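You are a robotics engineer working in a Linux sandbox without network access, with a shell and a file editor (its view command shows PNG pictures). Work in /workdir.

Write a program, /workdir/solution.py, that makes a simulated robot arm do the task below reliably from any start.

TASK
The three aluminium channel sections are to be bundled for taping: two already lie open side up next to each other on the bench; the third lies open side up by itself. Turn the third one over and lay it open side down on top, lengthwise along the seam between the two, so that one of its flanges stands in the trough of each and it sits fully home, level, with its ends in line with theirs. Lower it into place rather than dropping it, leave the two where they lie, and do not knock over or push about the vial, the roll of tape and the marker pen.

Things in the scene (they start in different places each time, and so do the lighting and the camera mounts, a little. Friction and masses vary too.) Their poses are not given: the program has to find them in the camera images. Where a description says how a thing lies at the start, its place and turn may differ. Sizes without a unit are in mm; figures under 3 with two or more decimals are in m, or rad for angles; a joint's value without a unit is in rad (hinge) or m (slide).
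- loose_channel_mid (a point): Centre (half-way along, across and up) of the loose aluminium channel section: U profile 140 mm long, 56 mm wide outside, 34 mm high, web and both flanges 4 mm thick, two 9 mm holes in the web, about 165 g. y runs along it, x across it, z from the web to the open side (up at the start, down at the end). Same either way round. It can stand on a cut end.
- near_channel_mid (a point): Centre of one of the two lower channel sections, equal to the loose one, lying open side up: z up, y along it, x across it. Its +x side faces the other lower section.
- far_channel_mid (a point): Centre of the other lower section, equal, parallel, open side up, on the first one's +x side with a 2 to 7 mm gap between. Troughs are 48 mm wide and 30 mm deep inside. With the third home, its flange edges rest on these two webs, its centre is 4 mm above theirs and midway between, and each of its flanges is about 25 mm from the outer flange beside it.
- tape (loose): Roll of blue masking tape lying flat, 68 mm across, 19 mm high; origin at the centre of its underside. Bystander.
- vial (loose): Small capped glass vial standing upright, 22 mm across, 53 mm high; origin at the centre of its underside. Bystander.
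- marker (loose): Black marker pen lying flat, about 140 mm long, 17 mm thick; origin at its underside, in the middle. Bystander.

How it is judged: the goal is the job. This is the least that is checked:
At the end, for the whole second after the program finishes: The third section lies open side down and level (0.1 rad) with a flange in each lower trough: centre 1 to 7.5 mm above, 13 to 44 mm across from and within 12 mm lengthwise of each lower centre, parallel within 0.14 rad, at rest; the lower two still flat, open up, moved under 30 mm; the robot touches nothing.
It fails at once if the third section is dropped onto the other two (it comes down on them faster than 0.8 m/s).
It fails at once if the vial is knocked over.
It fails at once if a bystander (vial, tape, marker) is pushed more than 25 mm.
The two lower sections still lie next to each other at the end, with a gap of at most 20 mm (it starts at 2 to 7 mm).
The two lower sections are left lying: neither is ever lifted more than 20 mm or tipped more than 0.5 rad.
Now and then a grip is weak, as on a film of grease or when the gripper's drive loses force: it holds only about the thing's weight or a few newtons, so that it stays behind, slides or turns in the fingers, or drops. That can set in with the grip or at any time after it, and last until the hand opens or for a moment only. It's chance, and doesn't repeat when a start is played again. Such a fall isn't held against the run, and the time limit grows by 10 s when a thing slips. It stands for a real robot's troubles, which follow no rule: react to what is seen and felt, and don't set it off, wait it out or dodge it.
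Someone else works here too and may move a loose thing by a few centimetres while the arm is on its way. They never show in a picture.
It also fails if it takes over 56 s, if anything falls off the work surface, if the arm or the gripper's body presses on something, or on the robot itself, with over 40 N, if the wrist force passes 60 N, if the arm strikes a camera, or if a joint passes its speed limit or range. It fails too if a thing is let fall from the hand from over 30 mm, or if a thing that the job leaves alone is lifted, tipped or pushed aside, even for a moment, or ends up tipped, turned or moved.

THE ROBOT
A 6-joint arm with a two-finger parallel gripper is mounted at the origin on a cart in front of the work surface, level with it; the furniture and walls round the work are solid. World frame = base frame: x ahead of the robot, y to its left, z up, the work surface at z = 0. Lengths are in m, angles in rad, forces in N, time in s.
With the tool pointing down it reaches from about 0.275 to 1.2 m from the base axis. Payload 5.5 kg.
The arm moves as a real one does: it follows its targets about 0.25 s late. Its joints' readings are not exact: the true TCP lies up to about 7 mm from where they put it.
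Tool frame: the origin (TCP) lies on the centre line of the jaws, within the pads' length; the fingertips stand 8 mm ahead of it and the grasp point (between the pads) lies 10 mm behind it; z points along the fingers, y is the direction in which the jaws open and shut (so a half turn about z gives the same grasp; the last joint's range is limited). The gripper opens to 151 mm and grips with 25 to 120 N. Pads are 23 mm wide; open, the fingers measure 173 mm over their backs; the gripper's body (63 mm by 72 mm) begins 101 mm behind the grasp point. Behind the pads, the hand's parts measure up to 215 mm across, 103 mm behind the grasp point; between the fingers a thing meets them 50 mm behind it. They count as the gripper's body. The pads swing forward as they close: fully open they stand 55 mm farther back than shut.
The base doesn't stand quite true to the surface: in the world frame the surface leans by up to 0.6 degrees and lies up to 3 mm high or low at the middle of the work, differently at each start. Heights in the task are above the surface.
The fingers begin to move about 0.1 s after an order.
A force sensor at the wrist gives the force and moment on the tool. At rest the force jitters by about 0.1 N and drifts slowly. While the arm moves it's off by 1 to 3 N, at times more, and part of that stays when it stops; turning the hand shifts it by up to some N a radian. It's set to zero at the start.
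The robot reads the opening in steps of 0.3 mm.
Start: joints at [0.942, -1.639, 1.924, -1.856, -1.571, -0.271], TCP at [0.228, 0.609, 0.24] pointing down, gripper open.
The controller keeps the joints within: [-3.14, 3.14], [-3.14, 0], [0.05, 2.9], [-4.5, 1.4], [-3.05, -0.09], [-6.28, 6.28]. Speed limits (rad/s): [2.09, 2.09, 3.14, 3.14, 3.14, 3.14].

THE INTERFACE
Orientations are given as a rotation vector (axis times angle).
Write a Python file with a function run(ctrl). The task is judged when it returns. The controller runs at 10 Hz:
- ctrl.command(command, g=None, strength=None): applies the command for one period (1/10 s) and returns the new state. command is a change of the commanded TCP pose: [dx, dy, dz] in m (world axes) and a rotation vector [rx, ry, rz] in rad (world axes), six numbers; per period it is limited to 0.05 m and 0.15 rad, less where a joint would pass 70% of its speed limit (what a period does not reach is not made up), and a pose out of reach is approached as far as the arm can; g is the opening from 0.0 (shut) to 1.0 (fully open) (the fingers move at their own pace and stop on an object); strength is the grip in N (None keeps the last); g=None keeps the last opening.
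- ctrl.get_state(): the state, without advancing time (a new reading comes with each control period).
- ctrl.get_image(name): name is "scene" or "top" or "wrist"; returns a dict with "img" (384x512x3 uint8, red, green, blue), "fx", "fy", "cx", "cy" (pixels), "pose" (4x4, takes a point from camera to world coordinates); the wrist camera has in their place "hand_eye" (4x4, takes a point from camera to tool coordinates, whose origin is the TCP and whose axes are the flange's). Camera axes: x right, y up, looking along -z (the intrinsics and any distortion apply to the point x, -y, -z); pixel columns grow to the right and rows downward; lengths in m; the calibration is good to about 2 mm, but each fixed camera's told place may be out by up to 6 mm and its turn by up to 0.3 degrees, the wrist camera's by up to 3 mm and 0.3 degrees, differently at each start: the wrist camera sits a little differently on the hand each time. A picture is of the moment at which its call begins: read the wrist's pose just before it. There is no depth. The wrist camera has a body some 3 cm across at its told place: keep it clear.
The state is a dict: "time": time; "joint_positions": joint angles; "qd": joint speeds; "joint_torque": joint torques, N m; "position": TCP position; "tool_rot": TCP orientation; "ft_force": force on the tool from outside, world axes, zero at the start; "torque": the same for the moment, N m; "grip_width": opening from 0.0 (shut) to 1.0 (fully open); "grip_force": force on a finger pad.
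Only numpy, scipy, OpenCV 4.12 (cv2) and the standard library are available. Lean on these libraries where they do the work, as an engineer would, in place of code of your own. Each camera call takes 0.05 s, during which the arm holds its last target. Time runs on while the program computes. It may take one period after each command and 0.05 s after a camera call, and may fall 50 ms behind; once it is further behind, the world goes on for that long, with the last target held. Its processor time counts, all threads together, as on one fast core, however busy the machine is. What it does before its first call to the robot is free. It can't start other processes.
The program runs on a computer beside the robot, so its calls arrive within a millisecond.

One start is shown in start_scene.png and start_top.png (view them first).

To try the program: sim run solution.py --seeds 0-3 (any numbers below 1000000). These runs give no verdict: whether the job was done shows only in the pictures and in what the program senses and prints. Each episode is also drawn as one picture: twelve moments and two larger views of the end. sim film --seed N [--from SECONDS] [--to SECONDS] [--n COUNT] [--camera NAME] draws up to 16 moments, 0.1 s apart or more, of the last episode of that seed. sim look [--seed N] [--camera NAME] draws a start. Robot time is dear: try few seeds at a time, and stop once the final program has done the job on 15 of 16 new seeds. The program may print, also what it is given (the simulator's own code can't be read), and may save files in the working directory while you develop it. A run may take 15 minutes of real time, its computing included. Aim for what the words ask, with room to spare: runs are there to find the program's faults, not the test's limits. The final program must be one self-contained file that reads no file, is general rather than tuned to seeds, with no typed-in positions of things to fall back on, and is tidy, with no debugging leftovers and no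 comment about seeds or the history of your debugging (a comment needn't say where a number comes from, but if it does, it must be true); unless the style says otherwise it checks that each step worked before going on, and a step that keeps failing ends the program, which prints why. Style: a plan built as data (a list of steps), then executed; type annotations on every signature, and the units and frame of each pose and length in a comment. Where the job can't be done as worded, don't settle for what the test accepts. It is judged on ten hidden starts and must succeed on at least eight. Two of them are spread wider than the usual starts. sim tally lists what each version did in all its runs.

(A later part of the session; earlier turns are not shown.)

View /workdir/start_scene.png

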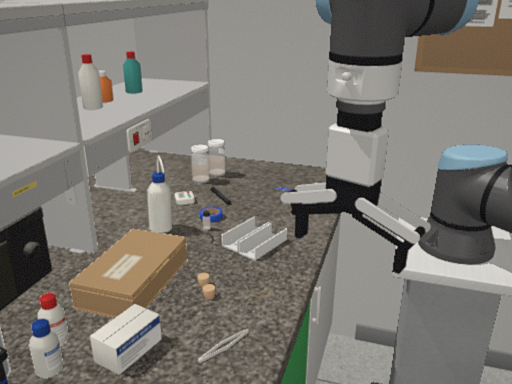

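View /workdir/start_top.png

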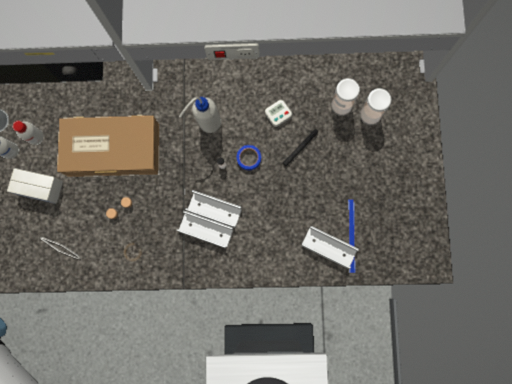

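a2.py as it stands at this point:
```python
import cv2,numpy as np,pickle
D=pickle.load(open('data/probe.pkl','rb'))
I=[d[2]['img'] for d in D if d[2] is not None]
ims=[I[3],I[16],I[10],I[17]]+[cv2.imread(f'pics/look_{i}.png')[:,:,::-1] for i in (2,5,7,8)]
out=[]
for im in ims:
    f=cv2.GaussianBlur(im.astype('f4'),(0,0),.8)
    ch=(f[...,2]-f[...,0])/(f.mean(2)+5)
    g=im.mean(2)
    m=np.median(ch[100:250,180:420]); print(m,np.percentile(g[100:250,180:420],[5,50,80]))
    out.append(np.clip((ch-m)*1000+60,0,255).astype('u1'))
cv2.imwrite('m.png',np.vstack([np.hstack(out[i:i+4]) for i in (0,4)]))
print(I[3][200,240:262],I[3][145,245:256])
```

```bash
cd /workdir; python3 -c "import scipy,numpy;print(scipy.__version__,numpy.__version__)"
cat > solution.py <<'E'
"""Turn the loose channel section over and lay it along the seam of the other two.

The hand cannot turn the section half-way round in one grip, so it makes two quarter
turns about the jaw axis and stands the section on a cut end in between. The plan is a
list of steps, built from what the cameras show. Every step checks its result; after a
failed one the section is looked for again and a new plan is built from how it lies.

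Units are m, rad, N and s. Frames:
  world    the robot's base; z up, the bench near z = 0
  section  origin at its centre; x across, y along, z from the web to the open side
  hand     the tool's axes (y: jaw travel, z: along the fingers), with the origin
           between the pads when they hold a section by its flanges
  camera   x right, y down, z ahead
"""
from __future__ import annotations

import itertools
from dataclasses import dataclass
from typing import Any, Callable, Sequence

import cv2
import numpy as np
from scipy import ndimage
from scipy.optimize import differential_evolution
from scipy.spatial.transform import Rotation

cv2.setNumThreads(1)

Array = np.ndarray
Pose = np.ndarray           # 4x4 transform, m
Hand = np.ndarray           # hand in the world: x, y, z (m), yaw, pitch (rad); jaws level
Box = tuple[Pose, Array]    # pose of the centre, half sizes (m)

# The section, m.
LENGTH, WIDTH, HEIGHT, WALL = 0.140, 0.056, 0.034, 0.004
HOLE_Y, HOLE_RADIUS = 0.045, 0.0045
GAP_RANGE = (0.002, 0.007)              # between the two lower sections at the start

# The gripper and the arm.
STROKE = 0.151                          # m, full opening
LINK = 0.080                            # m, radius on which the pads swing
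HAND_Z = -0.015                         # m, hand origin along the tool's z from the TCP
WRIST_BACK = 0.376                      # m, from the hand origin back to the wrist's centre
GRIP_FORCE = 70.0                       # N
MAX_PITCH = np.radians(63)              # of the fingers from the vertical
MAX_YAW = 4.6                           # rad; keeps the last joint within its range

# Motion.
PERIOD = 0.1                            # s
FAST, CARRY, SLOW = 0.45, 0.25, 0.08    # m/s
TURN_RATE = 1.25                        # rad/s
CREEP = 0.008                           # m/s, while feeling for the support
BUMP_FORCE, TOUCH_FORCE = 14.0, 4.0     # N
TRAVEL_Z, CARRY_Z = 0.22, 0.105         # m, world: empty hand; centre of a carried section

# Judging the work.
GOOD_FIT = 0.45                         # least share of a model's edges found in a picture
TIME_LIMIT, SLIP_ALLOWANCE = 56.0, 10.0  # s
MAX_PLANS = 5


class StepFailed(Exception):
    """A step did not have the result it was meant to have."""


# ---------------------------------------------------------------------------- geometry

def pose_of(position: Sequence[float] = (0, 0, 0), rotvec: Sequence[float] = (0, 0, 0)) -> Pose:
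    """Pose from a position (m) and a rotation vector (rad)."""
    pose = np.eye(4)
    pose[:3, :3] = cv2.Rodrigues(np.array(rotvec, float))[0]
    pose[:3, 3] = position
    return pose


def apply(pose: Pose, points: Array) -> Array:
    """Points (m) taken from the pose's own frame into the frame it is given in."""
    return points @ pose[:3, :3].T + pose[:3, 3]


def nudged(pose: Pose, shift: Sequence[float], rotvec: Sequence[float] = (0, 0, 0)) -> Pose:
    """The pose shifted (m) and turned about its origin (rad), in the axes it is given in."""
    moved = pose_of(pose[:3, 3] + shift, rotvec)
    moved[:3, :3] = moved[:3, :3] @ pose[:3, :3]
    return moved


def wrap(angle: float) -> float:
    """The same angle within +-pi."""
    return (angle + np.pi) % (2 * np.pi) - np.pi


FLIP = pose_of(rotvec=(np.pi, 0, 0))
END_FOR_END = pose_of(rotvec=(0, 0, np.pi))
OPEN_UP = pose_of((0, 0, HEIGHT / 2))   # ways to rest on the plane z = 0
OPEN_DOWN = pose_of((0, 0, HEIGHT / 2), (0, np.pi, 0))
ON_FLANGE = pose_of((0, 0, WIDTH / 2), (0, np.pi / 2, 0))
ON_END = pose_of((0, 0, LENGTH / 2), (np.pi / 2, 0, 0))
CORNERS = np.array(list(itertools.product((-1, 1), repeat=3)))


def hand_pose(hand: Hand) -> Pose:
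    """World pose of the hand. A positive pitch puts the wrist camera underneath."""
    return pose_of(hand[:3], (0, 0, hand[3])) @ pose_of(rotvec=(0, hand[4], 0)) @ FLIP


def hand_at(pose: Pose) -> Hand:
    """The level-jawed hand nearest to a world pose."""
    yaw = np.arctan2(pose[0, 1], -pose[1, 1])
    pitch = np.arctan2(-pose[:2, 2] @ (np.cos(yaw), np.sin(yaw)), -pose[2, 2])
    return np.array([*pose[:3, 3], yaw, pitch])


def shifted(hand: Hand, back: float = 0.0, up: float = 0.0) -> Hand:
    """The hand moved level towards the side it leans to, and up (m)."""
    reach = back * np.clip(hand[4] / 0.5, -1, 1)
    return hand + (reach * np.cos(hand[3]), reach * np.sin(hand[3]), up, 0, 0)


def section_boxes(pose: Pose) -> list[Box]:
    """Web and flanges of a section."""
    web = (pose @ pose_of((0, 0, (WALL - HEIGHT) / 2)), np.array([WIDTH, LENGTH, WALL]) / 2)
    return [web] + [(pose @ pose_of((side * (WIDTH - WALL) / 2, 0, 0)),
                     np.array([WALL, LENGTH, HEIGHT]) / 2) for side in (-1, 1)]


def gripper_boxes(tool: Pose, opening: float) -> list[Box]:
    """Body, pads and links at an opening (m), for the TCP's world pose."""
    swing = np.arcsin(opening / 2 / LINK)
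    back = LINK * (1 - np.cos(swing))
    boxes = [(tool @ pose_of((0, 0, -0.14)), np.array([0.032, 0.036, 0.030]))]
    for side in (-1, 1):
        pad = pose_of((0, side * (opening / 2 + 0.007), -0.013 - back))
        link = pose_of((0, side * (opening / 4 + 0.022), -0.078 - back / 2), (-side * swing, 0, 0))
        boxes += [(tool @ pad, np.array([0.015, 0.008, 0.023])),
                  (tool @ link, np.array([0.022, 0.019, 0.058]))]
    return boxes


def section_edges() -> tuple[Array, Array]:
    """Points (m) along all edges of a section and their unit tangents, section frame."""
    x, z = WIDTH / 2, HEIGHT / 2
    right = [(x, -z), (x, z), (x - WALL, z), (x - WALL, WALL - z)]
    profile = right + [(-a, b) for a, b in reversed(right)]
    lines = [((a, -LENGTH / 2, b), (a, LENGTH / 2, b), 0.010) for a, b in profile]
    lines += [((a, y, b), (c, y, d), 0.005) for y in (-LENGTH / 2, LENGTH / 2)
              for (a, b), (c, d) in zip(profile, profile[1:] + profile[:1])]
    points, tangents = [], []
    for start, end, spacing in lines:
        span = np.subtract(end, start)
        count = round(np.linalg.norm(span) / spacing)
        points += [start + span * (i + 0.5) / count for i in range(count)]
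        tangents += [span / np.linalg.norm(span)] * count
    for y, level, a in itertools.product((-HOLE_Y, HOLE_Y), (-z, WALL - z), np.arange(8) * np.pi / 4):
        points.append((HOLE_RADIUS * np.cos(a), y + HOLE_RADIUS * np.sin(a), level))
        tangents.append((-np.sin(a), np.cos(a), 0))
    return np.array(points), np.array(tangents)


EDGE_POINTS, EDGE_TANGENTS = section_edges()


def underside(pose: Pose) -> float:
    """World height (m) of a section's lowest corner."""
    return pose[2, 3] - np.abs(pose[2, :3]) @ (WIDTH, LENGTH, HEIGHT) / 2


@dataclass(frozen=True)
class Pair:
    """The two lower sections."""
    pose: Pose      # world; midway between their centres, with their axes
    gap: float      # m

    def sections(self) -> list[Pose]:
        """World poses of the two."""
        return [self.pose @ pose_of((side * (WIDTH + self.gap) / 2, 0, 0)) for side in (-1, 1)]

    def home(self) -> Pose:
        """World pose of the third section when it is fully home."""
        return self.pose @ pose_of((0, 0, WALL), (0, np.pi, 0))


# -------------------------------------------------------------------------- perception

class View:
    """A calibrated picture, reduced to what tells aluminium from the brownish bench."""

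    def __init__(self, shot: dict[str, Any], camera: Pose, gripper: Sequence[Box] = ()) -> None:
        """`camera` is the camera's world pose, `gripper` the world boxes that block the view."""
        self.camera, self.gripper = camera, list(gripper)
        self.focal = np.array([shot["fx"], shot["fy"]])                 # pixels
        self.centre = np.array([shot["cx"], shot["cy"]])                # pixels
        colour = shot["img"].astype(np.float32)
        self.grey = cv2.cvtColor(colour, cv2.COLOR_RGB2GRAY)
        red, _, blue = cv2.split(cv2.GaussianBlur(colour, (0, 0), 0.7))
        blueness = (blue - red) / ((blue + red) / 2 + 2)
        mean = cv2.blur(self.grey, (7, 7))
        contrast = cv2.blur(np.abs(self.grey - mean), (7, 7)) / (mean + 1)
        speckled = (contrast > 0.04) & (contrast < 0.25) & (mean > 45) & (mean < 170)
        self.tint = blueness - np.median(blueness[speckled])            # 0 on the bench
        metal = np.clip((self.tint - 0.03) / 0.035, 0, 1) * (self.tint < 0.2) * (self.grey > 55)
        self.metal = np.maximum(metal, self.grey > 225).astype(np.float32)
        self.gain = cv2.dilate(self.metal, np.ones((5, 5))) / (cv2.dilate(self.grey, np.ones((5, 5))) + 10)

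    def project(self, points: Array) -> Array:
        """Pixels (column, row) of world points (m)."""
        local = (points - self.camera[:3, 3]) @ self.camera[:3, :3]
        return self.centre + self.focal * local[..., :2] / np.maximum(local[..., 2:], 0.01)

    def on_plane(self, pixels: Array, height: float) -> Array:
        """World points (m) at a height (m) that the pixels show."""
        rays = np.c_[(pixels - self.centre) / self.focal, np.ones(len(pixels))] @ self.camera[:3, :3].T
        return self.camera[:3, 3] + rays * (height - self.camera[2, 3]) / np.minimum(rays[:, 2:], -0.05)

    def silhouette(self, boxes: Sequence[Box]) -> Array:
        """Mask of the pixels that world boxes cover."""
        mask = np.zeros(self.grey.shape, np.uint8)
        for pose, half in boxes:
            outline = (self.project(apply(pose, CORNERS * half)) * 8).astype(np.int32)
            cv2.fillConvexPoly(mask, cv2.convexHull(outline), 1, shift=3)
        return mask

    def sees(self, points: Array, boxes: Sequence[Box]) -> Array:
        """Which world points (m) are in the picture and behind neither a box nor the gripper."""
        pixels = self.project(points)
        seen = np.all((pixels > 3) & (pixels < np.array(self.grey.shape[::-1]) - 4), axis=1)
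        for pose, half in [*boxes, *self.gripper]:
            start = pose[:3, :3].T @ (points - pose[:3, 3]).T
            step = pose[:3, :3].T @ (self.camera[:3, 3] - points).T + 1e-12
            core = half[:, None] - 0.0002
            low, high = (-core - start) / step, (core - start) / step
            enter, leave = np.minimum(low, high).max(axis=0), np.maximum(low, high).min(axis=0)
            seen &= (enter > leave) | (leave < 0) | (enter > 1)
        return seen


def sample(image: Array, pixels: Array) -> Array:
    """Values of an image at an (n, m, 2) array of pixels."""
    return cv2.remap(image, pixels.astype(np.float32), None, cv2.INTER_LINEAR,
                     borderMode=cv2.BORDER_REPLICATE)


class EdgeEvidence:
    """For every visible edge point of some sections: how much the picture looks like
    that edge at each distance along its normal."""
    STEP = 0.5      # pixels between samples

    def __init__(self, view: View, poses: Sequence[Pose], others: Sequence[Pose], reach: float) -> None:
        """`poses` and the `others` that may hide them are world poses; `reach` is in pixels."""
        boxes = [box for pose in [*poses, *others] for box in section_boxes(pose)]
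        points = np.vstack([apply(pose, EDGE_POINTS) for pose in poses])
        tangents = np.vstack([EDGE_TANGENTS @ pose[:3, :3].T for pose in poses])
        self.seen = view.sees(points, boxes)
        if self.seen.sum() < 20:
            raise StepFailed("the section is out of the camera's sight")
        self.pixels = view.project(points[self.seen])
        along = view.project((points + 1e-4 * tangents)[self.seen]) - self.pixels
        along /= np.linalg.norm(along, axis=1, keepdims=True) + 1e-12
        self.normals = along[:, ::-1] * (1, -1)
        self.middle = int(reach / self.STEP) + 4
        offsets = np.arange(-self.middle, self.middle + 1) * self.STEP
        rays = self.pixels[:, None] + offsets[:, None] * self.normals[:, None]
        grey = sum(sample(view.grey, rays + k * along[:, None]) for k in (-1.5, 0, 1.5)) / 3
        step = np.abs(ndimage.gaussian_filter1d(grey, 1.2, order=1)) * sample(view.gain, rays)
        self.crease = np.sqrt(np.minimum(step * 5, 1.5) + 0.02) - np.sqrt(0.02)
        cover = sample(view.silhouette(boxes).astype(np.float32), rays[:, self.middle + np.array([-4, 4])])
        self.side = np.round(cover[:, 1] - cover[:, 0])     # +-1 on the outline, else 0
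        rise = ndimage.gaussian_filter1d(sample(view.metal, rays), 2.5, order=1) * 6.5
        self.outline = rise * self.side[:, None]

    def share_found(self) -> float:
        """Share of the edge points that have an edge within a pixel."""
        near = slice(self.middle - 2, self.middle + 3)
        return float(np.mean((self.crease[:, near].max(axis=1) > 0.22) & (self.side == 0)
                             | (self.outline[:, near].max(axis=1) > 0.4)
                             | (self.crease[:, near].max(axis=1) > 0.4)))


def fit(view: View, model: Callable[[Array], list[Pose]], spread: Sequence[float],
        others: Sequence[Pose] = (), rounds: Sequence[float] = (1, 0.4, 0.12)) -> tuple[Array, float]:
    """Parameters, near zero, for which the model's world poses best match the picture's
    edges, and the share of edges found. Each round searches its fraction of `spread`."""
    spread = np.array(spread)
    params = np.zeros(len(spread))

    def pixels_at(values: Array) -> Array:
        return view.project(np.vstack([apply(pose, EDGE_POINTS) for pose in model(values)]))

    for index, fraction in enumerate(rounds):
        base = pixels_at(params)
        flow = np.stack([(pixels_at(params + 1e-3 * d) - base) * 1e3 * fraction for d in np.diag(spread)], -1)
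        reach = min(float(np.median(np.linalg.norm(flow, axis=(1, 2)))) + 2, 90.0)
        edges = EdgeEvidence(view, model(params), others, reach)
        slope = np.einsum("na,nak->nk", edges.normals, flow[edges.seen]) / edges.STEP
        last = index == len(rounds) - 1
        reward = edges.crease + edges.outline * (0.3 if last else 1.5)
        if not last:
            blur = max(1.0, reach / 7)
            reward = ndimage.gaussian_filter1d(reward, blur) * np.sqrt(blur)
        reward[:, [0, -1]] = 0
        rows = np.arange(len(reward))[:, None] * reward.shape[1]

        def misfit(trials: Array) -> Array:
            columns = np.clip(slope @ trials + edges.middle + 0.5, 0, reward.shape[1] - 1).astype(int)
            return 0.01 * np.sum(trials ** 2, axis=0) * fraction - reward.take(rows + columns).mean(axis=0)

        best = differential_evolution(misfit, [(-1, 1)] * len(spread), x0=np.zeros(len(spread)), seed=index,
                                      popsize=14, maxiter=22, tol=0, polish=False, recombination=0.9,
                                      vectorized=True, updating="deferred")
        params = params + best.x * spread * fraction
    return params, EdgeEvidence(view, model(params), others, 2).share_found()


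def fit_resting(view: View, guess: Pose, reach: float, others: Sequence[Pose],
                rise: float = 0.012, tilt: float = 0.0) -> tuple[Pose, float]:
    """World pose of a section within `reach` (m, level), `rise` (m) and `tilt` (rad) of a guess."""
    def model(p: Array) -> list[Pose]:
        return [nudged(guess, p[:3], (p[4], p[5], p[3]) if tilt else (0, 0, p[3]))]

    params, share = fit(view, model, [reach, reach, rise, 10 * reach] + [tilt] * (2 if tilt else 0), others)
    return model(params)[0], share


def fit_pair(view: View, guess: Pair, reach: float, others: Sequence[Pose],
             rise: float = 0.012) -> tuple[Pair, float]:
    """The pair within `reach` (m, level) and `rise` (m) of a guess."""
    def pair_at(p: Array) -> Pair:
        return Pair(nudged(guess.pose, p[:3], (0, 0, p[3])), guess.gap + p[4])

    params, share = fit(view, lambda p: pair_at(p).sections(), [reach, reach, rise, 7 * reach, 0.002], others)
    return pair_at(params), share


def fit_held(view: View, hand: Pose, guess: Pose, reach: float, others: Sequence[Pose]) -> tuple[Pose, float]:
    """Pose in the hand frame of a held section that may have slid by `reach` (m) and turned
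    between the pads. `hand` is the hand's world pose."""
    def held_at(p: Array) -> Pose:
        return nudged(guess, p[:3], (0, p[3], 0))

    params, share = fit(view, lambda p: [hand @ held_at(p)], [reach, 0.004, reach, 10 * reach], others)
    return held_at(params), share


def metal_patches(view: View, ignore: Array) -> list[Array]:
    """Pixels (column, row) of each patch of metal outside a mask, largest first."""
    mask = cv2.morphologyEx(((view.metal > 0.5) & ~ignore).astype(np.uint8), cv2.MORPH_OPEN, np.ones((3, 3)))
    count, labels, stats, _ = cv2.connectedComponentsWithStats(mask)
    order = sorted(range(1, count), key=lambda i: -stats[i, cv2.CC_STAT_AREA])
    return [np.argwhere(labels == i)[:, ::-1] for i in order if stats[i, cv2.CC_STAT_AREA] > 120]


def footprint(view: View, patch: Array, height: float) -> tuple[Pose, float, float]:
    """The rectangle round a patch taken to be at a height (m): its world pose on z = 0, with
    y along the longer side, and its length and width (m)."""
    outline = view.on_plane(cv2.convexHull(patch.astype(np.int32))[:, 0], height)[:, :2]
    centre, (a, b), angle = cv2.minAreaRect((outline * 1000).astype(np.float32))
    yaw = np.radians(angle) + (np.pi / 2 if a > b else 0)
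    return pose_of((centre[0] / 1000, centre[1] / 1000, 0), (0, 0, yaw)), max(a, b) / 1000, min(a, b) / 1000


def find_sections(view: View) -> tuple[Pair, Pose]:
    """The pair and the loose section's world pose in an overhead picture of the start."""
    pairs, singles = [], []
    for patch in metal_patches(view, np.zeros(view.grey.shape, bool)):
        place, length, width = footprint(view, patch, HEIGHT / 2)
        if abs(length - LENGTH) > 0.03:
            continue
        if abs(width - WIDTH) < 0.025:
            singles.append(fit_resting(view, place @ OPEN_UP, 0.008, [], rise=0.001))
        elif width > 1.8 * WIDTH:
            pairs += [fit_pair(view, Pair(place @ pose_of(rotvec=(0, 0, yaw)) @ OPEN_UP, np.mean(GAP_RANGE)),
                               0.008, [], rise=0.001) for yaw in (0, np.pi / 2)]
    if not pairs or not singles:
        raise StepFailed("the three sections are not to be seen from above")
    return max(pairs, key=lambda found: found[1])[0], max(singles, key=lambda found: found[1])[0]


class Bench:
    """Map of the bench top and of what stands on it besides the sections."""
    CELL = 0.005                        # m
    ORIGIN = np.array([0.0, -0.9])      # m, world; the map covers the arm's reach
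    SHAPE = (240, 360)
    SHELF_DEPTH = 0.13                  # m, by which the shelves overhang the visible bench

    def __init__(self, view: View, sections: Sequence[Pose]) -> None:
        """From an overhead picture and the world poses of the sections in it."""
        tint = cv2.GaussianBlur(view.tint, (0, 0), 1.0)
        known = cv2.dilate(view.silhouette([b for s in sections for b in section_boxes(s)]), np.ones((9, 9))) > 0
        foreign = cv2.morphologyEx((np.abs(tint) > 0.035).astype(np.uint8), cv2.MORPH_OPEN, np.ones((3, 3)))
        cells = np.moveaxis(np.indices(self.SHAPE), 0, -1) * self.CELL + self.ORIGIN
        pixels = view.project(np.dstack([cells, np.zeros(self.SHAPE)]))
        bare = cv2.remap(((foreign == 0) | known).astype(np.uint8), pixels.astype(np.float32), None,
                         cv2.INTER_NEAREST)
        labels, _ = ndimage.label(bare)
        bare = labels == np.bincount(labels[labels > 0]).argmax()
        self.front, self.right = np.percentile(cells[bare], 0.5, axis=0)        # m, world x and y
        self.back = np.percentile(cells[bare][:, 0], 99.5) - self.SHELF_DEPTH   # m, world x
        self.room = ndimage.distance_transform_edt(bare) * self.CELL            # m, to clutter or an edge
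        self.headroom = ndimage.distance_transform_edt(bare | (cells[..., 0] < self.front + 0.02)) * self.CELL
        self.spots = cells[::5, ::5][self.room[::5, ::5] > 0.06]                # m, world x and y

    def lookup(self, grid: Array, points: Array) -> Array:
        """Values of one of the map's grids under world points (m)."""
        index = np.clip(np.round((points[..., :2] - self.ORIGIN) / self.CELL), 0, np.array(self.SHAPE) - 1)
        return grid[index[..., 0].astype(int), index[..., 1].astype(int)]


def search_loose(view: View, bench: Bench, pair: Pair) -> tuple[Pose, float]:
    """World pose of the loose section, however it rests, and the share of its edges found."""
    lower = pair.sections()
    ignore = view.silhouette([*view.gripper, *section_boxes(lower[0]), *section_boxes(lower[1])])
    level = pose_of((0, 0, underside(pair.pose)))
    guesses = []
    for patch in metal_patches(view, cv2.dilate(ignore, np.ones((7, 7))) > 0):
        if np.mean(bench.lookup(bench.room, view.on_plane(patch[::10], 0.0)) > 0) < 0.5:
            continue
        for rest, turns in ((OPEN_UP, 1), (OPEN_DOWN, 1), (ON_FLANGE, 2), (ON_END, 8)):
            place = footprint(view, patch, rest[2, 3])[0]
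            guesses += [level @ place @ pose_of(rotvec=(0, 0, 2 * np.pi * i / turns)) @ rest for i in range(turns)]
        break
    found = [fit_resting(view, guess, 0.025, lower) for guess in guesses]
    if not found or max(share for _, share in found) < GOOD_FIT + 0.2:
        found += [fit_resting(view, pair.home() @ pose_of((0, y, 0)), 0.025, lower, tilt=0.1)
                  for y in (0, -0.04, 0.04, -0.08, 0.08)]
    return max(found, key=lambda result: result[1])


# ---------------------------------------------------------------------------- planning

@dataclass(frozen=True)
class Grip:
    """A way to hold the section."""
    held: Pose      # the section in the hand frame
    width: float    # m, between the pads


def all_grips() -> list[Grip]:
    """Grips about the middle from either face, at either end, and over one flange's edge."""
    grips = []
    for face, spin in itertools.product((0, np.pi), (np.pi / 2, -np.pi / 2)):
        def add(side: float, position: Sequence[float], tilt: float, width: float) -> None:
            hand = (pose_of(rotvec=(0, face + side, 0)) @ pose_of(position, (tilt, 0, 0))
                    @ pose_of(rotvec=(0, 0, spin)) @ FLIP)
            grips.append(Grip(np.linalg.inv(hand), width))

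        for tilt in np.radians([0, 30, -30, 40, -40, 50, -50]):
            add(0, (0, 0, 0.012), tilt, WIDTH)
            add(np.pi / 2, (0, 0, WIDTH / 2 - 0.003), tilt, HEIGHT)
        for end in (-1, 1):
            add(0, (0, end * (LENGTH / 2 - 0.02), 0), -end * np.pi / 2, WIDTH)
    return grips


GRIPS = all_grips()


def hand_for(held: Pose, section: Pose) -> Hand | None:
    """The hand that holds a section (pose in the hand frame) at a world pose, if there is one."""
    pose = section @ np.linalg.inv(held)
    return hand_at(pose) if abs(pose[2, 1]) < 0.4 and -pose[2, 2] > np.cos(MAX_PITCH) else None


def hand_cost(hand: Hand, bench: Bench, offsets: Array = np.zeros((1, 3))) -> Array:
    """How awkward the hand's pose is, for each of some world offsets (m): counts nearness to
    the wall, the shelves and the robot's base, and low parts of the hand over clutter."""
    parts = np.array([(0, 0, -WRIST_BACK), (0.093, 0, -0.2), (0, 0, -0.12), (0, 0.06, -0.04), (0, -0.06, -0.04)])
    points = apply(hand_pose(hand), parts) + offsets[:, None]       # wrist, camera, body, knuckles
    wrist = points[:, 0]
    margins = np.stack([wrist[:, 1] - bench.right - 0.09, bench.back - wrist[:, 0] - 0.08,
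                        np.hypot(wrist[:, 0], wrist[:, 1]) - 0.31])
    cramped = np.sum(np.maximum(0.06 - margins, 0) * 30 + np.maximum(-margins, 0) * 600, axis=0)
    nearness = np.maximum(0.05 - bench.lookup(bench.headroom, points[:, 1:]), 0) / 0.05
    lowness = np.maximum(0.2 - points[:, 1:, 2], 0) / 0.1
    return cramped + np.sum(nearness * lowness ** 2, axis=1) + 3 * (abs(hand[4]) - 0.7) ** 2 * (abs(hand[4]) > 0.7)


def turn_cost(start: Hand, end: Hand, loaded: bool) -> float:
    """Cost of the change of yaw between two hands; a leaning, loaded hand sweeps a wide arc."""
    turn = abs(wrap(end[3] - start[3]))
    return 0.3 * turn + (0.3 * turn ** 2 if loaded else 0.0)


@dataclass(frozen=True)
class Step:
    """One entry of the plan: a method of `Job` and its arguments."""
    name: str
    action: Callable[..., None]
    arguments: tuple[Any, ...] = ()


def build_plan(loose: Pose, pair: Pair, bench: Bench, hand: Hand) -> list[Step]:
    """Steps that bring the section home from its world pose, in one grip or by way of a cut end."""
    homes = [pair.home(), pair.home() @ END_FOR_END]
    picks, puts = [], []        # grip, hand, cost
    for grip in GRIPS:
        pick = hand_for(grip.held, loose)
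        if pick is not None:
            picks.append((grip, pick, hand_cost(pick, bench)[0] + turn_cost(hand, pick, False)))
        for put in (hand_for(grip.held, home) for home in homes):
            if put is not None and put[4] < 0.1 and grip.width == WIDTH:    # camera on top
                puts.append((grip, put, hand_cost(put, bench)[0]))

    routes = [(pick_cost + put_cost + turn_cost(pick, put, True) - 5, grip, None, None)
              for (grip, pick, pick_cost), (put_grip, put, put_cost) in itertools.product(picks, puts)
              if grip is put_grip]

    spots = np.c_[np.vstack([bench.spots, loose[:2, 3]]), np.zeros(len(bench.spots) + 1)]
    beside = np.abs(apply(np.linalg.inv(pair.pose), spots)[:, :2]) - (WIDTH + pair.gap / 2, LENGTH / 2)
    room = np.minimum(bench.lookup(bench.room, spots), np.linalg.norm(np.maximum(beside, 0), axis=1))
    spot_cost = (np.maximum(0.15 - room, 0) * 15 + np.maximum(0.09 - room, 0) * 300
                 + 3 * np.linalg.norm(spots - loose[:3, 3], axis=1)
                 + 1.5 * np.linalg.norm(spots - pair.pose[:3, 3], axis=1))
    keep = np.argsort(spot_cost)[:150]
    spots, spot_cost = spots[keep], spot_cost[keep]
    for yaw, end in itertools.product(np.arange(16) * np.pi / 8, (np.eye(4), END_FOR_END)):
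        stand = pose_of((0, 0, underside(loose)), (0, 0, yaw)) @ ON_END @ end
        legs: list[list[tuple[Grip, Hand, Array]]] = [[], []]
        for leg, choices in zip(legs, (picks, puts)):
            for grip, other, cost in choices:
                there = hand_for(grip.held, stand)
                if there is not None:
                    leg.append((grip, there, cost + turn_cost(other, there, True) + hand_cost(there, bench, spots)))
        for (first, down, cost_in), (second, up, cost_out) in itertools.product(*legs):
            total = spot_cost + cost_in + cost_out + turn_cost(down, up, False)
            routes.append((total.min(), first, pose_of(spots[total.argmin()]) @ stand, second))

    if not routes:
        raise StepFailed("the section lies so that it cannot be gripped")
    cost, first, stand, second = min(routes, key=lambda route: route[0])
    if cost > 30:
        raise StepFailed("there is no room to turn the section over")
    steps = [Step("reach for the section", Job.reach, (first,)), Step("grip it", Job.grip, (first,))]
    if stand is not None:
        steps += [Step("turn it upright", Job.carry_to_stand, (stand,)),
                  Step("stand it on its end", Job.stand_down, (stand,)),
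                  Step("reach for it from the web's side", Job.reach, (second,)),
                  Step("grip it again", Job.grip, (second,))]
    return steps + [Step("bring it over the seam, open side down", Job.carry_to_seam),
                    Step("lower it home", Job.lower_home),
                    Step("inspect the bundle", Job.inspect)]


# ----------------------------------------------------------------------------- the arm

class Arm:
    """Guarded motion of the hand, the gripper and the cameras."""

    def __init__(self, ctrl: Any) -> None:
        self.ctrl = ctrl
        self.state = ctrl.get_state()
        self.target = hand_at(self.pose())      # the hand as last commanded
        self.commanded = self.tool()            # the TCP's world pose as last commanded
        self.camera_error = 0.0                 # m, of the wrist camera's told place, tool y
        self.load_width: float | None = None    # m, opening while a section is held

    def tool(self) -> Pose:
        """Measured world pose of the TCP."""
        return pose_of(self.state["position"], self.state["tool_rot"])

    def pose(self) -> Pose:
        """Measured world pose of the hand."""
        return self.tool() @ pose_of((0, 0, HAND_Z))

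    def opening(self) -> float:
        """Measured opening, m."""
        return float(np.clip(self.state["grip_width"], 0, 1)) * STROKE

    def force(self) -> Array:
        """Force on the tool, N, world axes."""
        return np.array(self.state["ft_force"])

    def tick(self, hand: Hand, opening: float | None = None) -> None:
        """Command a hand, and perhaps an opening (m), for one period."""
        tool = hand_pose(hand) @ pose_of((0, 0, -HAND_Z))
        turn = Rotation.from_matrix(tool[:3, :3] @ self.commanded[:3, :3].T).as_rotvec()
        self.state = self.ctrl.command([*(tool[:3, 3] - self.commanded[:3, 3]), *turn],
                                       None if opening is None else opening / STROKE, GRIP_FORCE)
        self.target, self.commanded = hand, tool

    def measured(self) -> Hand:
        """The measured hand, with its yaw counted like the target's."""
        hand = hand_at(self.pose())
        hand[3] = self.target[3] + wrap(hand[3] - self.target[3])
        return hand

    def halt(self, back_off: Array = np.zeros(3)) -> None:
        """Stop where the hand is now, plus a world offset (m)."""
        goal = self.measured() + (*back_off, 0, 0)
        gap = goal - self.target
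        for hand in np.linspace(self.target, goal, int(max(np.linalg.norm(gap[:3]) / 0.045,
                                                           np.linalg.norm(gap[3:]) / 0.14)) + 2)[1:]:
            self.tick(hand)

    def check(self, rest_force: Array) -> None:
        """Stop if the hand meets something or has lost what it held."""
        push = self.force() - rest_force
        if np.linalg.norm(push) > BUMP_FORCE:
            self.halt(0.004 * push / np.linalg.norm(push))
            raise StepFailed(f"the hand met something with {np.linalg.norm(push):.0f} N")
        if self.load_width is not None and self.opening() < self.load_width - 0.008:
            self.load_width = None
            self.halt()
            raise StepFailed("the section slipped out of the fingers")

    def move(self, waypoints: Sequence[Hand], speed: float, opening: float | None = None,
             settle: float = 0.001) -> None:
        """Move through waypoints at a speed (m/s), rounding the corners, until within `settle`
        (m) of the last. An opening (m) is ordered on the way."""
        path = [self.target]
        for waypoint in waypoints:
            yaw = path[-1][3] + wrap(waypoint[3] - path[-1][3])
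            yaw -= 2 * np.pi * np.sign(yaw) * (abs(yaw) > MAX_YAW)
            path.append(np.array([*waypoint[:3], yaw, waypoint[4]]))
        legs = np.diff(path, axis=0)
        times = np.cumsum([0, *np.maximum(np.linalg.norm(legs[:, :3], axis=1) / speed,
                                          np.linalg.norm(legs[:, 3:], axis=1) / TURN_RATE) + 1e-6])
        clock = np.arange(0, times[-1] + 3 * PERIOD, PERIOD) - PERIOD
        points = np.column_stack([np.interp(clock, times, column) for column in np.transpose(path)])
        rest_force = self.force()
        for hand in ndimage.uniform_filter1d(points, 3, axis=0, mode="nearest")[1:]:
            self.tick(hand, opening)
            self.check(rest_force)
        for waited in range(30):
            error = self.measured() - path[-1]
            if np.linalg.norm(error[:3]) + 0.1 * np.linalg.norm(error[3:]) < settle:
                return
            if waited >= 8 and np.abs(self.state["qd"]).max() < 0.01:
                self.commanded = self.tool()    # the controller cut a command short
                self.target = self.measured()
            gap = path[-1] - self.target
            self.tick(self.target + gap / max(1.0, np.linalg.norm(gap[:3]) / 0.02, np.linalg.norm(gap[3:]) / 0.08))
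            self.check(rest_force)
        raise StepFailed("the arm does not reach its target")

    def travel(self, goal: Hand, opening: float) -> None:
        """Take the empty hand over everything to a goal; it is upright for any large turn."""
        start = self.target
        waypoints = [start + (goal - start) * share for share in (0.15, 0.85)]
        turn = wrap(goal[3] - start[3])
        for waypoint, end in zip(waypoints, (start, goal)):
            waypoint[2] = max(TRAVEL_Z, end[2])
            waypoint[3] = end[3]
            waypoint[4] = 0.0 if abs(turn) > 1.0 else waypoint[4]
        self.move([*waypoints, goal], FAST, opening, settle=0.004)

    def set_fingers(self, opening: float) -> None:
        """Order an opening (m) and wait until the fingers stand still."""
        for waited in range(20):
            before = self.opening()
            self.tick(self.target, opening)
            if waited >= 2 and abs(self.opening() - before) < 0.0005:
                return

    def feel_down(self, depth: float) -> bool:
        """Creep down by at most `depth` (m); tell whether something was felt."""
        rest = []
        for _ in range(2):
            self.tick(self.target)
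            rest.append(self.force())
        rest_force = np.mean(rest, axis=0)
        for _ in range(round(depth / CREEP / PERIOD)):
            self.tick(shifted(self.target, up=-CREEP * PERIOD))
            if self.force()[2] - rest_force[2] > TOUCH_FORCE:
                self.halt()
                return True
            self.check(rest_force)
        return False

    def wrist_view(self) -> View:
        """A picture from the wrist camera."""
        self.state = self.ctrl.get_state()
        shot = self.ctrl.get_image("wrist")
        camera = self.tool() @ pose_of((0, -self.camera_error, 0)) @ np.array(shot["hand_eye"]) @ FLIP
        return View(shot, camera, gripper_boxes(self.tool(), self.opening()))

    def top_view(self) -> View:
        """A picture from the overhead camera."""
        shot = self.ctrl.get_image("top")
        return View(shot, np.array(shot["pose"]) @ FLIP)


# ----------------------------------------------------------------------------- the job

class Job:
    """What is known of the scene, and the steps that act on it."""

    def __init__(self, ctrl: Any) -> None:
        self.arm = Arm(ctrl)
        view = self.arm.top_view()
        self.pair, self.loose = find_sections(view)     # loose: world pose when last at rest
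        self.bench = Bench(view, [self.loose, *self.pair.sections()])
        self.held = np.eye(4)                           # the section in the hand frame
        self.deadline = TIME_LIMIT                      # s

    def report(self, text: str) -> None:
        """Print a line with the time."""
        print(f"{self.arm.state['time']:5.1f} s  {text}")

    def track_loose(self) -> float:
        """Update the resting section's pose from the wrist camera; tell how far (m) it moved."""
        view, lower = self.arm.wrist_view(), self.pair.sections()
        pose, share = fit_resting(view, self.loose, 0.015, lower)
        if share < GOOD_FIT + 0.2:
            pose, share = max((pose, share), fit_resting(view, self.loose, 0.05, lower), key=lambda f: f[1])
        if share < GOOD_FIT:
            raise StepFailed("the section is not where it was")
        moved = float(np.linalg.norm(pose[:3, 3] - self.loose[:3, 3]))
        self.loose = pose
        return moved

    def track_held(self, view: View) -> bool:
        """Update the section's pose in the hand; tell whether it has shifted there."""
        hand, lower = self.arm.pose(), self.pair.sections()
        held, share = fit_held(view, hand, self.held, 0.012, lower)
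        if share < GOOD_FIT + 0.1:
            held, share = max([(held, share)] + [
                fit_held(view, hand, pose_of(rotvec=(0, turn, 0)) @ self.held, 0.025, lower)
                for turn in np.arange(-4, 5) * 0.4], key=lambda found: found[1])
        if share < GOOD_FIT:
            raise StepFailed("the section cannot be made out in the hand")
        change = np.linalg.inv(self.held) @ held
        self.held = held
        return np.linalg.norm(change[:3, 3]) > 0.008 or Rotation.from_matrix(change[:3, :3]).magnitude() > 0.05

    def holding_at(self, section: Pose) -> Hand:
        """The hand that has the held section at a world pose."""
        hand = hand_for(self.held, section)
        if hand is None or hand[2] - underside(section) < 0.023 or hand_cost(hand, self.bench)[0] > 25:
            raise StepFailed("the section has turned too far in the fingers")
        return hand

    def home_hand(self) -> Hand:
        """The hand that has the held section home, whichever way round is handier."""
        homes = [self.pair.home(), self.pair.home() @ END_FOR_END]
        hands = [hand_at(home @ np.linalg.inv(self.held)) for home in homes]
        costs = [hand_cost(hand, self.bench)[0] + turn_cost(self.arm.target, hand, True) for hand in hands]
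        return self.holding_at(homes[int(np.argmin(costs))])

    def reach(self, grip: Grip) -> None:
        """Bring the open fingers round the section, looking at it twice on the way."""
        def goal() -> Hand:
            return hand_at(self.loose @ np.linalg.inv(grip.held))

        self.arm.travel(shifted(goal(), back=0.05, up=0.11), grip.width + 0.032)
        self.track_loose()
        for _ in range(3):
            over_top = 2 * self.loose[2, 3] - underside(self.loose) + 0.03 - goal()[2]
            self.arm.move([shifted(goal(), back=0.02, up=over_top)], CARRY, settle=0.003)
            if self.track_loose() < 0.008:
                over = shifted(goal(), up=0.02)
                self.arm.move([over], 2 * SLOW, settle=0.02)
                self.arm.move([goal()], SLOW / 2, settle=0.0015)
                return
        raise StepFailed("the section keeps moving")

    def grip(self, grip: Grip) -> None:
        """Close the fingers and check that they stand the section's width apart."""
        self.arm.set_fingers(0.0)
        if abs(self.arm.opening() - grip.width) > 0.005:
            self.arm.set_fingers(grip.width + 0.02)
            raise StepFailed("the fingers did not close on the section")
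        self.arm.load_width = self.arm.opening()
        self.held = grip.held

    def carry_to_stand(self, stand: Pose) -> None:
        """Lift the section, take it over its standing place (world pose) and turn it upright."""
        start, end = self.arm.target, self.holding_at(stand)
        lifted = shifted(start, up=max(CARRY_Z - self.loose[2, 3], 0.06))
        over = np.array([*end[:2], lifted[2], end[3], start[4]])
        self.arm.move([lifted, over, shifted(end, up=0.03)], CARRY, settle=0.003)

    def stand_down(self, stand: Pose) -> None:
        """Set the section down at a world pose, let go and draw back."""
        for _ in range(3):
            if not self.track_held(self.arm.wrist_view()):
                break
            self.report("the section has shifted in the fingers")
            self.arm.move([shifted(self.holding_at(stand), up=0.03)], CARRY, settle=0.003)
        else:
            raise StepFailed("the section keeps shifting in the fingers")
        self.arm.camera_error += self.held[1, 3]        # the jaws centre what they hold
        self.held = nudged(self.held, (0, -self.held[1, 3], 0))
        self.set_down(self.holding_at(stand), 0.032)

    def set_down(self, hand: Hand, clearance: float) -> None:
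        """Lower the section until it is felt to rest, near a hand pose; open by `clearance` (m)."""
        self.arm.move([shifted(hand, up=0.007)], SLOW)
        felt = self.arm.feel_down(0.017)
        self.report(f"touched down {1000 * (self.arm.target[2] - hand[2]):+.1f} mm from the height expected"
                    if felt else "no touch was felt")
        self.loose = self.arm.pose() @ self.held
        self.let_go(clearance)

    def let_go(self, clearance: float) -> None:
        """Open by `clearance` (m) and raise the fingers clear of the section."""
        opening, self.arm.load_width = self.arm.opening() + clearance, None
        self.arm.set_fingers(opening)
        top = 2 * self.loose[2, 3] - underside(self.loose)
        self.arm.move([shifted(self.arm.target, back=0.02, up=top + 0.03 - self.arm.target[2])], CARRY, settle=0.03)

    def carry_to_seam(self) -> None:
        """Lift the section, turn it open side down and hold it over the seam, a little short."""
        start, end = self.arm.target, self.home_hand()
        standing = abs(self.loose[2, 1]) > 0.7
        lifted = shifted(start, up=CARRY_Z - self.loose[2, 3] if standing else 0.06)
        self.arm.move([lifted, np.array([*lifted[:4], end[4]])], CARRY, settle=0.005)
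        if self.track_held(self.arm.wrist_view()):
            self.report("the section has shifted in the fingers")
        over = shifted(self.home_hand(), back=0.05, up=0.06)
        self.arm.move([np.array([*over[:2], max(over[2], lifted[2]), *over[3:]]), over], CARRY, settle=0.003)

    def lower_home(self) -> None:
        """Find the pair beneath the held section, line up with it and set the section down."""
        view = self.arm.wrist_view()
        third = [self.arm.pose() @ self.held]
        pair, share = fit_pair(view, self.pair, 0.015, third)
        if share < GOOD_FIT + 0.2:
            pair, share = max((pair, share), fit_pair(view, self.pair, 0.05, third), key=lambda f: f[1])
        if share < GOOD_FIT:
            raise StepFailed("the lower sections are not where they were")
        self.pair = pair
        end = self.home_hand()
        self.arm.move([shifted(end, up=0.045)], CARRY / 2, settle=0.003)
        self.set_down(end, 0.016)

    def inspect(self) -> None:
        """Measure the bundle from above and accept it only if the section is home."""
        self.arm.move([shifted(self.arm.target, back=0.03, up=0.06)], CARRY, 0.8 * STROKE, settle=0.003)
        view = self.arm.wrist_view()
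        self.pair, _ = fit_pair(view, self.pair, 0.008, [self.loose])
        self.loose, share = fit_resting(view, self.loose, 0.015, self.pair.sections(), rise=0.006)
        error = np.linalg.inv(self.pair.home()) @ self.loose
        across, along, high = error[:3, 3] * (1000, 1000, -1000)
        skew = abs(np.arctan(error[1, 0] / error[0, 0]))
        self.report(f"off home by {across:+.1f} mm across, {along:+.1f} mm along, {high:+.1f} mm in height, "
                    f"{skew:.3f} rad; gap {1000 * self.pair.gap:.1f} mm; {share:.0%} of its edges seen")

    def recover(self) -> None:
        """Empty the hand and find the sections again."""
        raise StepFailed("no recovery")


def run(ctrl: Any) -> None:
    """Plan, execute, and plan again after a failed step."""
    try:
        job = Job(ctrl)
        for attempt in range(MAX_PLANS):
            if attempt:
                job.recover()
            plan = build_plan(job.loose, job.pair, job.bench, job.arm.target)
            try:
                for step in plan:
                    job.report(step.name)
                    step.action(job, *step.arguments)
                job.report("done")
                return
            except StepFailed as failure:
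                job.report(f"failed: {failure}")
        print("Giving up: the steps keep failing.")
    except StepFailed as failure:
        print(f"Giving up: {failure}.")
E
cat > dbg.py <<'E'
import numpy as np, cv2, solution as S
def overlay(img,view,poses,others=(),z=2,col=(0,0,255),base=None):
    o=cv2.resize(img[:,:,::-1],None,fx=z,fy=z,interpolation=cv2.INTER_CUBIC) if base is None else base
    try:
        e=S.EdgeEvidence(view,poses,others,2)
        for p,s in zip(e.pixels,e.side): cv2.circle(o,tuple((((p+.5)*z-.5)*8).astype(int)),9,(0,200,0) if s else col,-1,cv2.LINE_AA,3)
    except S.StepFailed: pass
    if view.gripper:
        m=cv2.resize(view.silhouette(view.gripper),None,fx=z,fy=z,interpolation=0)
        cv2.drawContours(o,cv2.findContours(m,cv2.RETR_LIST,1)[0],-1,(0,255,255),1)
    return o
def mosaic(ims,n,f='m.png'):
    ims=list(ims)+[ims[0]*0]*(-len(ims)%n)
    cv2.imwrite(f,np.vstack([np.hstack(ims[i:i+n]) for i in range(0,len(ims),n)]))
def wview(s,im):
    T=S.pose_of(s['position'],s['tool_rot'])
    return S.View(im,T@im['hand_eye']@S.FLIP,S.gripper_boxes(T,np.clip(s['grip_width'],0,1)*S.STROKE))
E
cat > a3.py <<'E'
import pickle,time
from dbg import *
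np.set_printoptions(precision=4,suppress=True)
D=pickle.load(open('data/probe.pkl','rb'));I=[d for d in D if d[2] is not None]
t=time.time(); v=S.View(I[0][2],I[0][2]['pose']@S.FLIP); print('view',time.time()-t)
pair,loose=S.find_sections(v); print(time.time()-t,pair,loose)
b=S.Bench(v,[loose,*pair.sections()]); print(time.time()-t,b.front,b.right,b.back,len(b.spots))
plan=S.build_plan(loose,pair,b,np.array([.228,.609,.24,1.213,0])); print(time.time()-t)
st=plan[2].arguments[0];g1=plan[0].arguments[0];g2=plan[4].arguments[0]
print(S.hand_for(g1.held,loose),S.hand_for(g1.held,st),S.hand_for(g2.held,st))
ims=[overlay(I[0][2]['img'],v,[loose,*pair.sections()])]
ims.append(cv2.cvtColor(cv2.resize(np.clip(b.room[::-1,::-1]*1500+(b.room[::-1,::-1]>0)*40,0,255).astype('u1'),(1024,768)),8))
for k in (3,10,12,16):
    w=wview(*I[k][1:]); t=time.time()
    if k in(3,16): p,sh=S.fit_resting(w,loose,.015,[]); ps=[p]; print(p[:3,3],sh,time.time()-t)
    else: p,sh=S.fit_pair(w,pair,.015,[]); ps=p.sections(); print(p.pose[:3,3],p.gap,sh,time.time()-t)
    ims.append(overlay(I[k][2]['img'],w,ps))
mosaic(ims,2)
E
python3 a3.py
```

View /workdir/m.png

```text
1.16.1 2.3.5
view 0.04023385047912598
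0.3465383052825928 Pair(pose=array([[ 0.9996, -0.0285,  0.    ,  0.5574],
       [ 0.0285,  0.9996,  0.    , -0.1774],
       [ 0.    ,  0.    ,  1.    ,  0.0173],
       [ 0.    ,  0.    ,  0.    ,  1.    ]]), gap=np.float64(0.00644797821072325)) [[-0.9536 -0.3012  0.      0.4979]
 [ 0.3012 -0.9536  0.      0.0733]
 [ 0.      0.      1.      0.0177]
 [ 0.      0.      0.      1.    ]]
0.3742988109588623 0.335 -0.495 0.855 356
0.5183355808258057
[ 0.4979  0.0733  0.0297 -1.8767  0.6981] [ 0.4979  0.0853  0.0707 -1.5708 -0.8727] [ 0.4979  0.0613  0.0707 -1.5708  0.8727]
[0.496  0.0728 0.028 ] 0.9828571428571429 0.06426548957824707
[ 0.555  -0.1806  0.0267] 0.0061265394405849586 0.9461077844311377 0.09362030029296875
[ 0.5548 -0.1811  0.0254] 0.006954504192878857 0.9420731707317073 0.08859896659851074
[0.4926 0.0713 0.0256] 0.9121621621621622 0.06592202186584473
```

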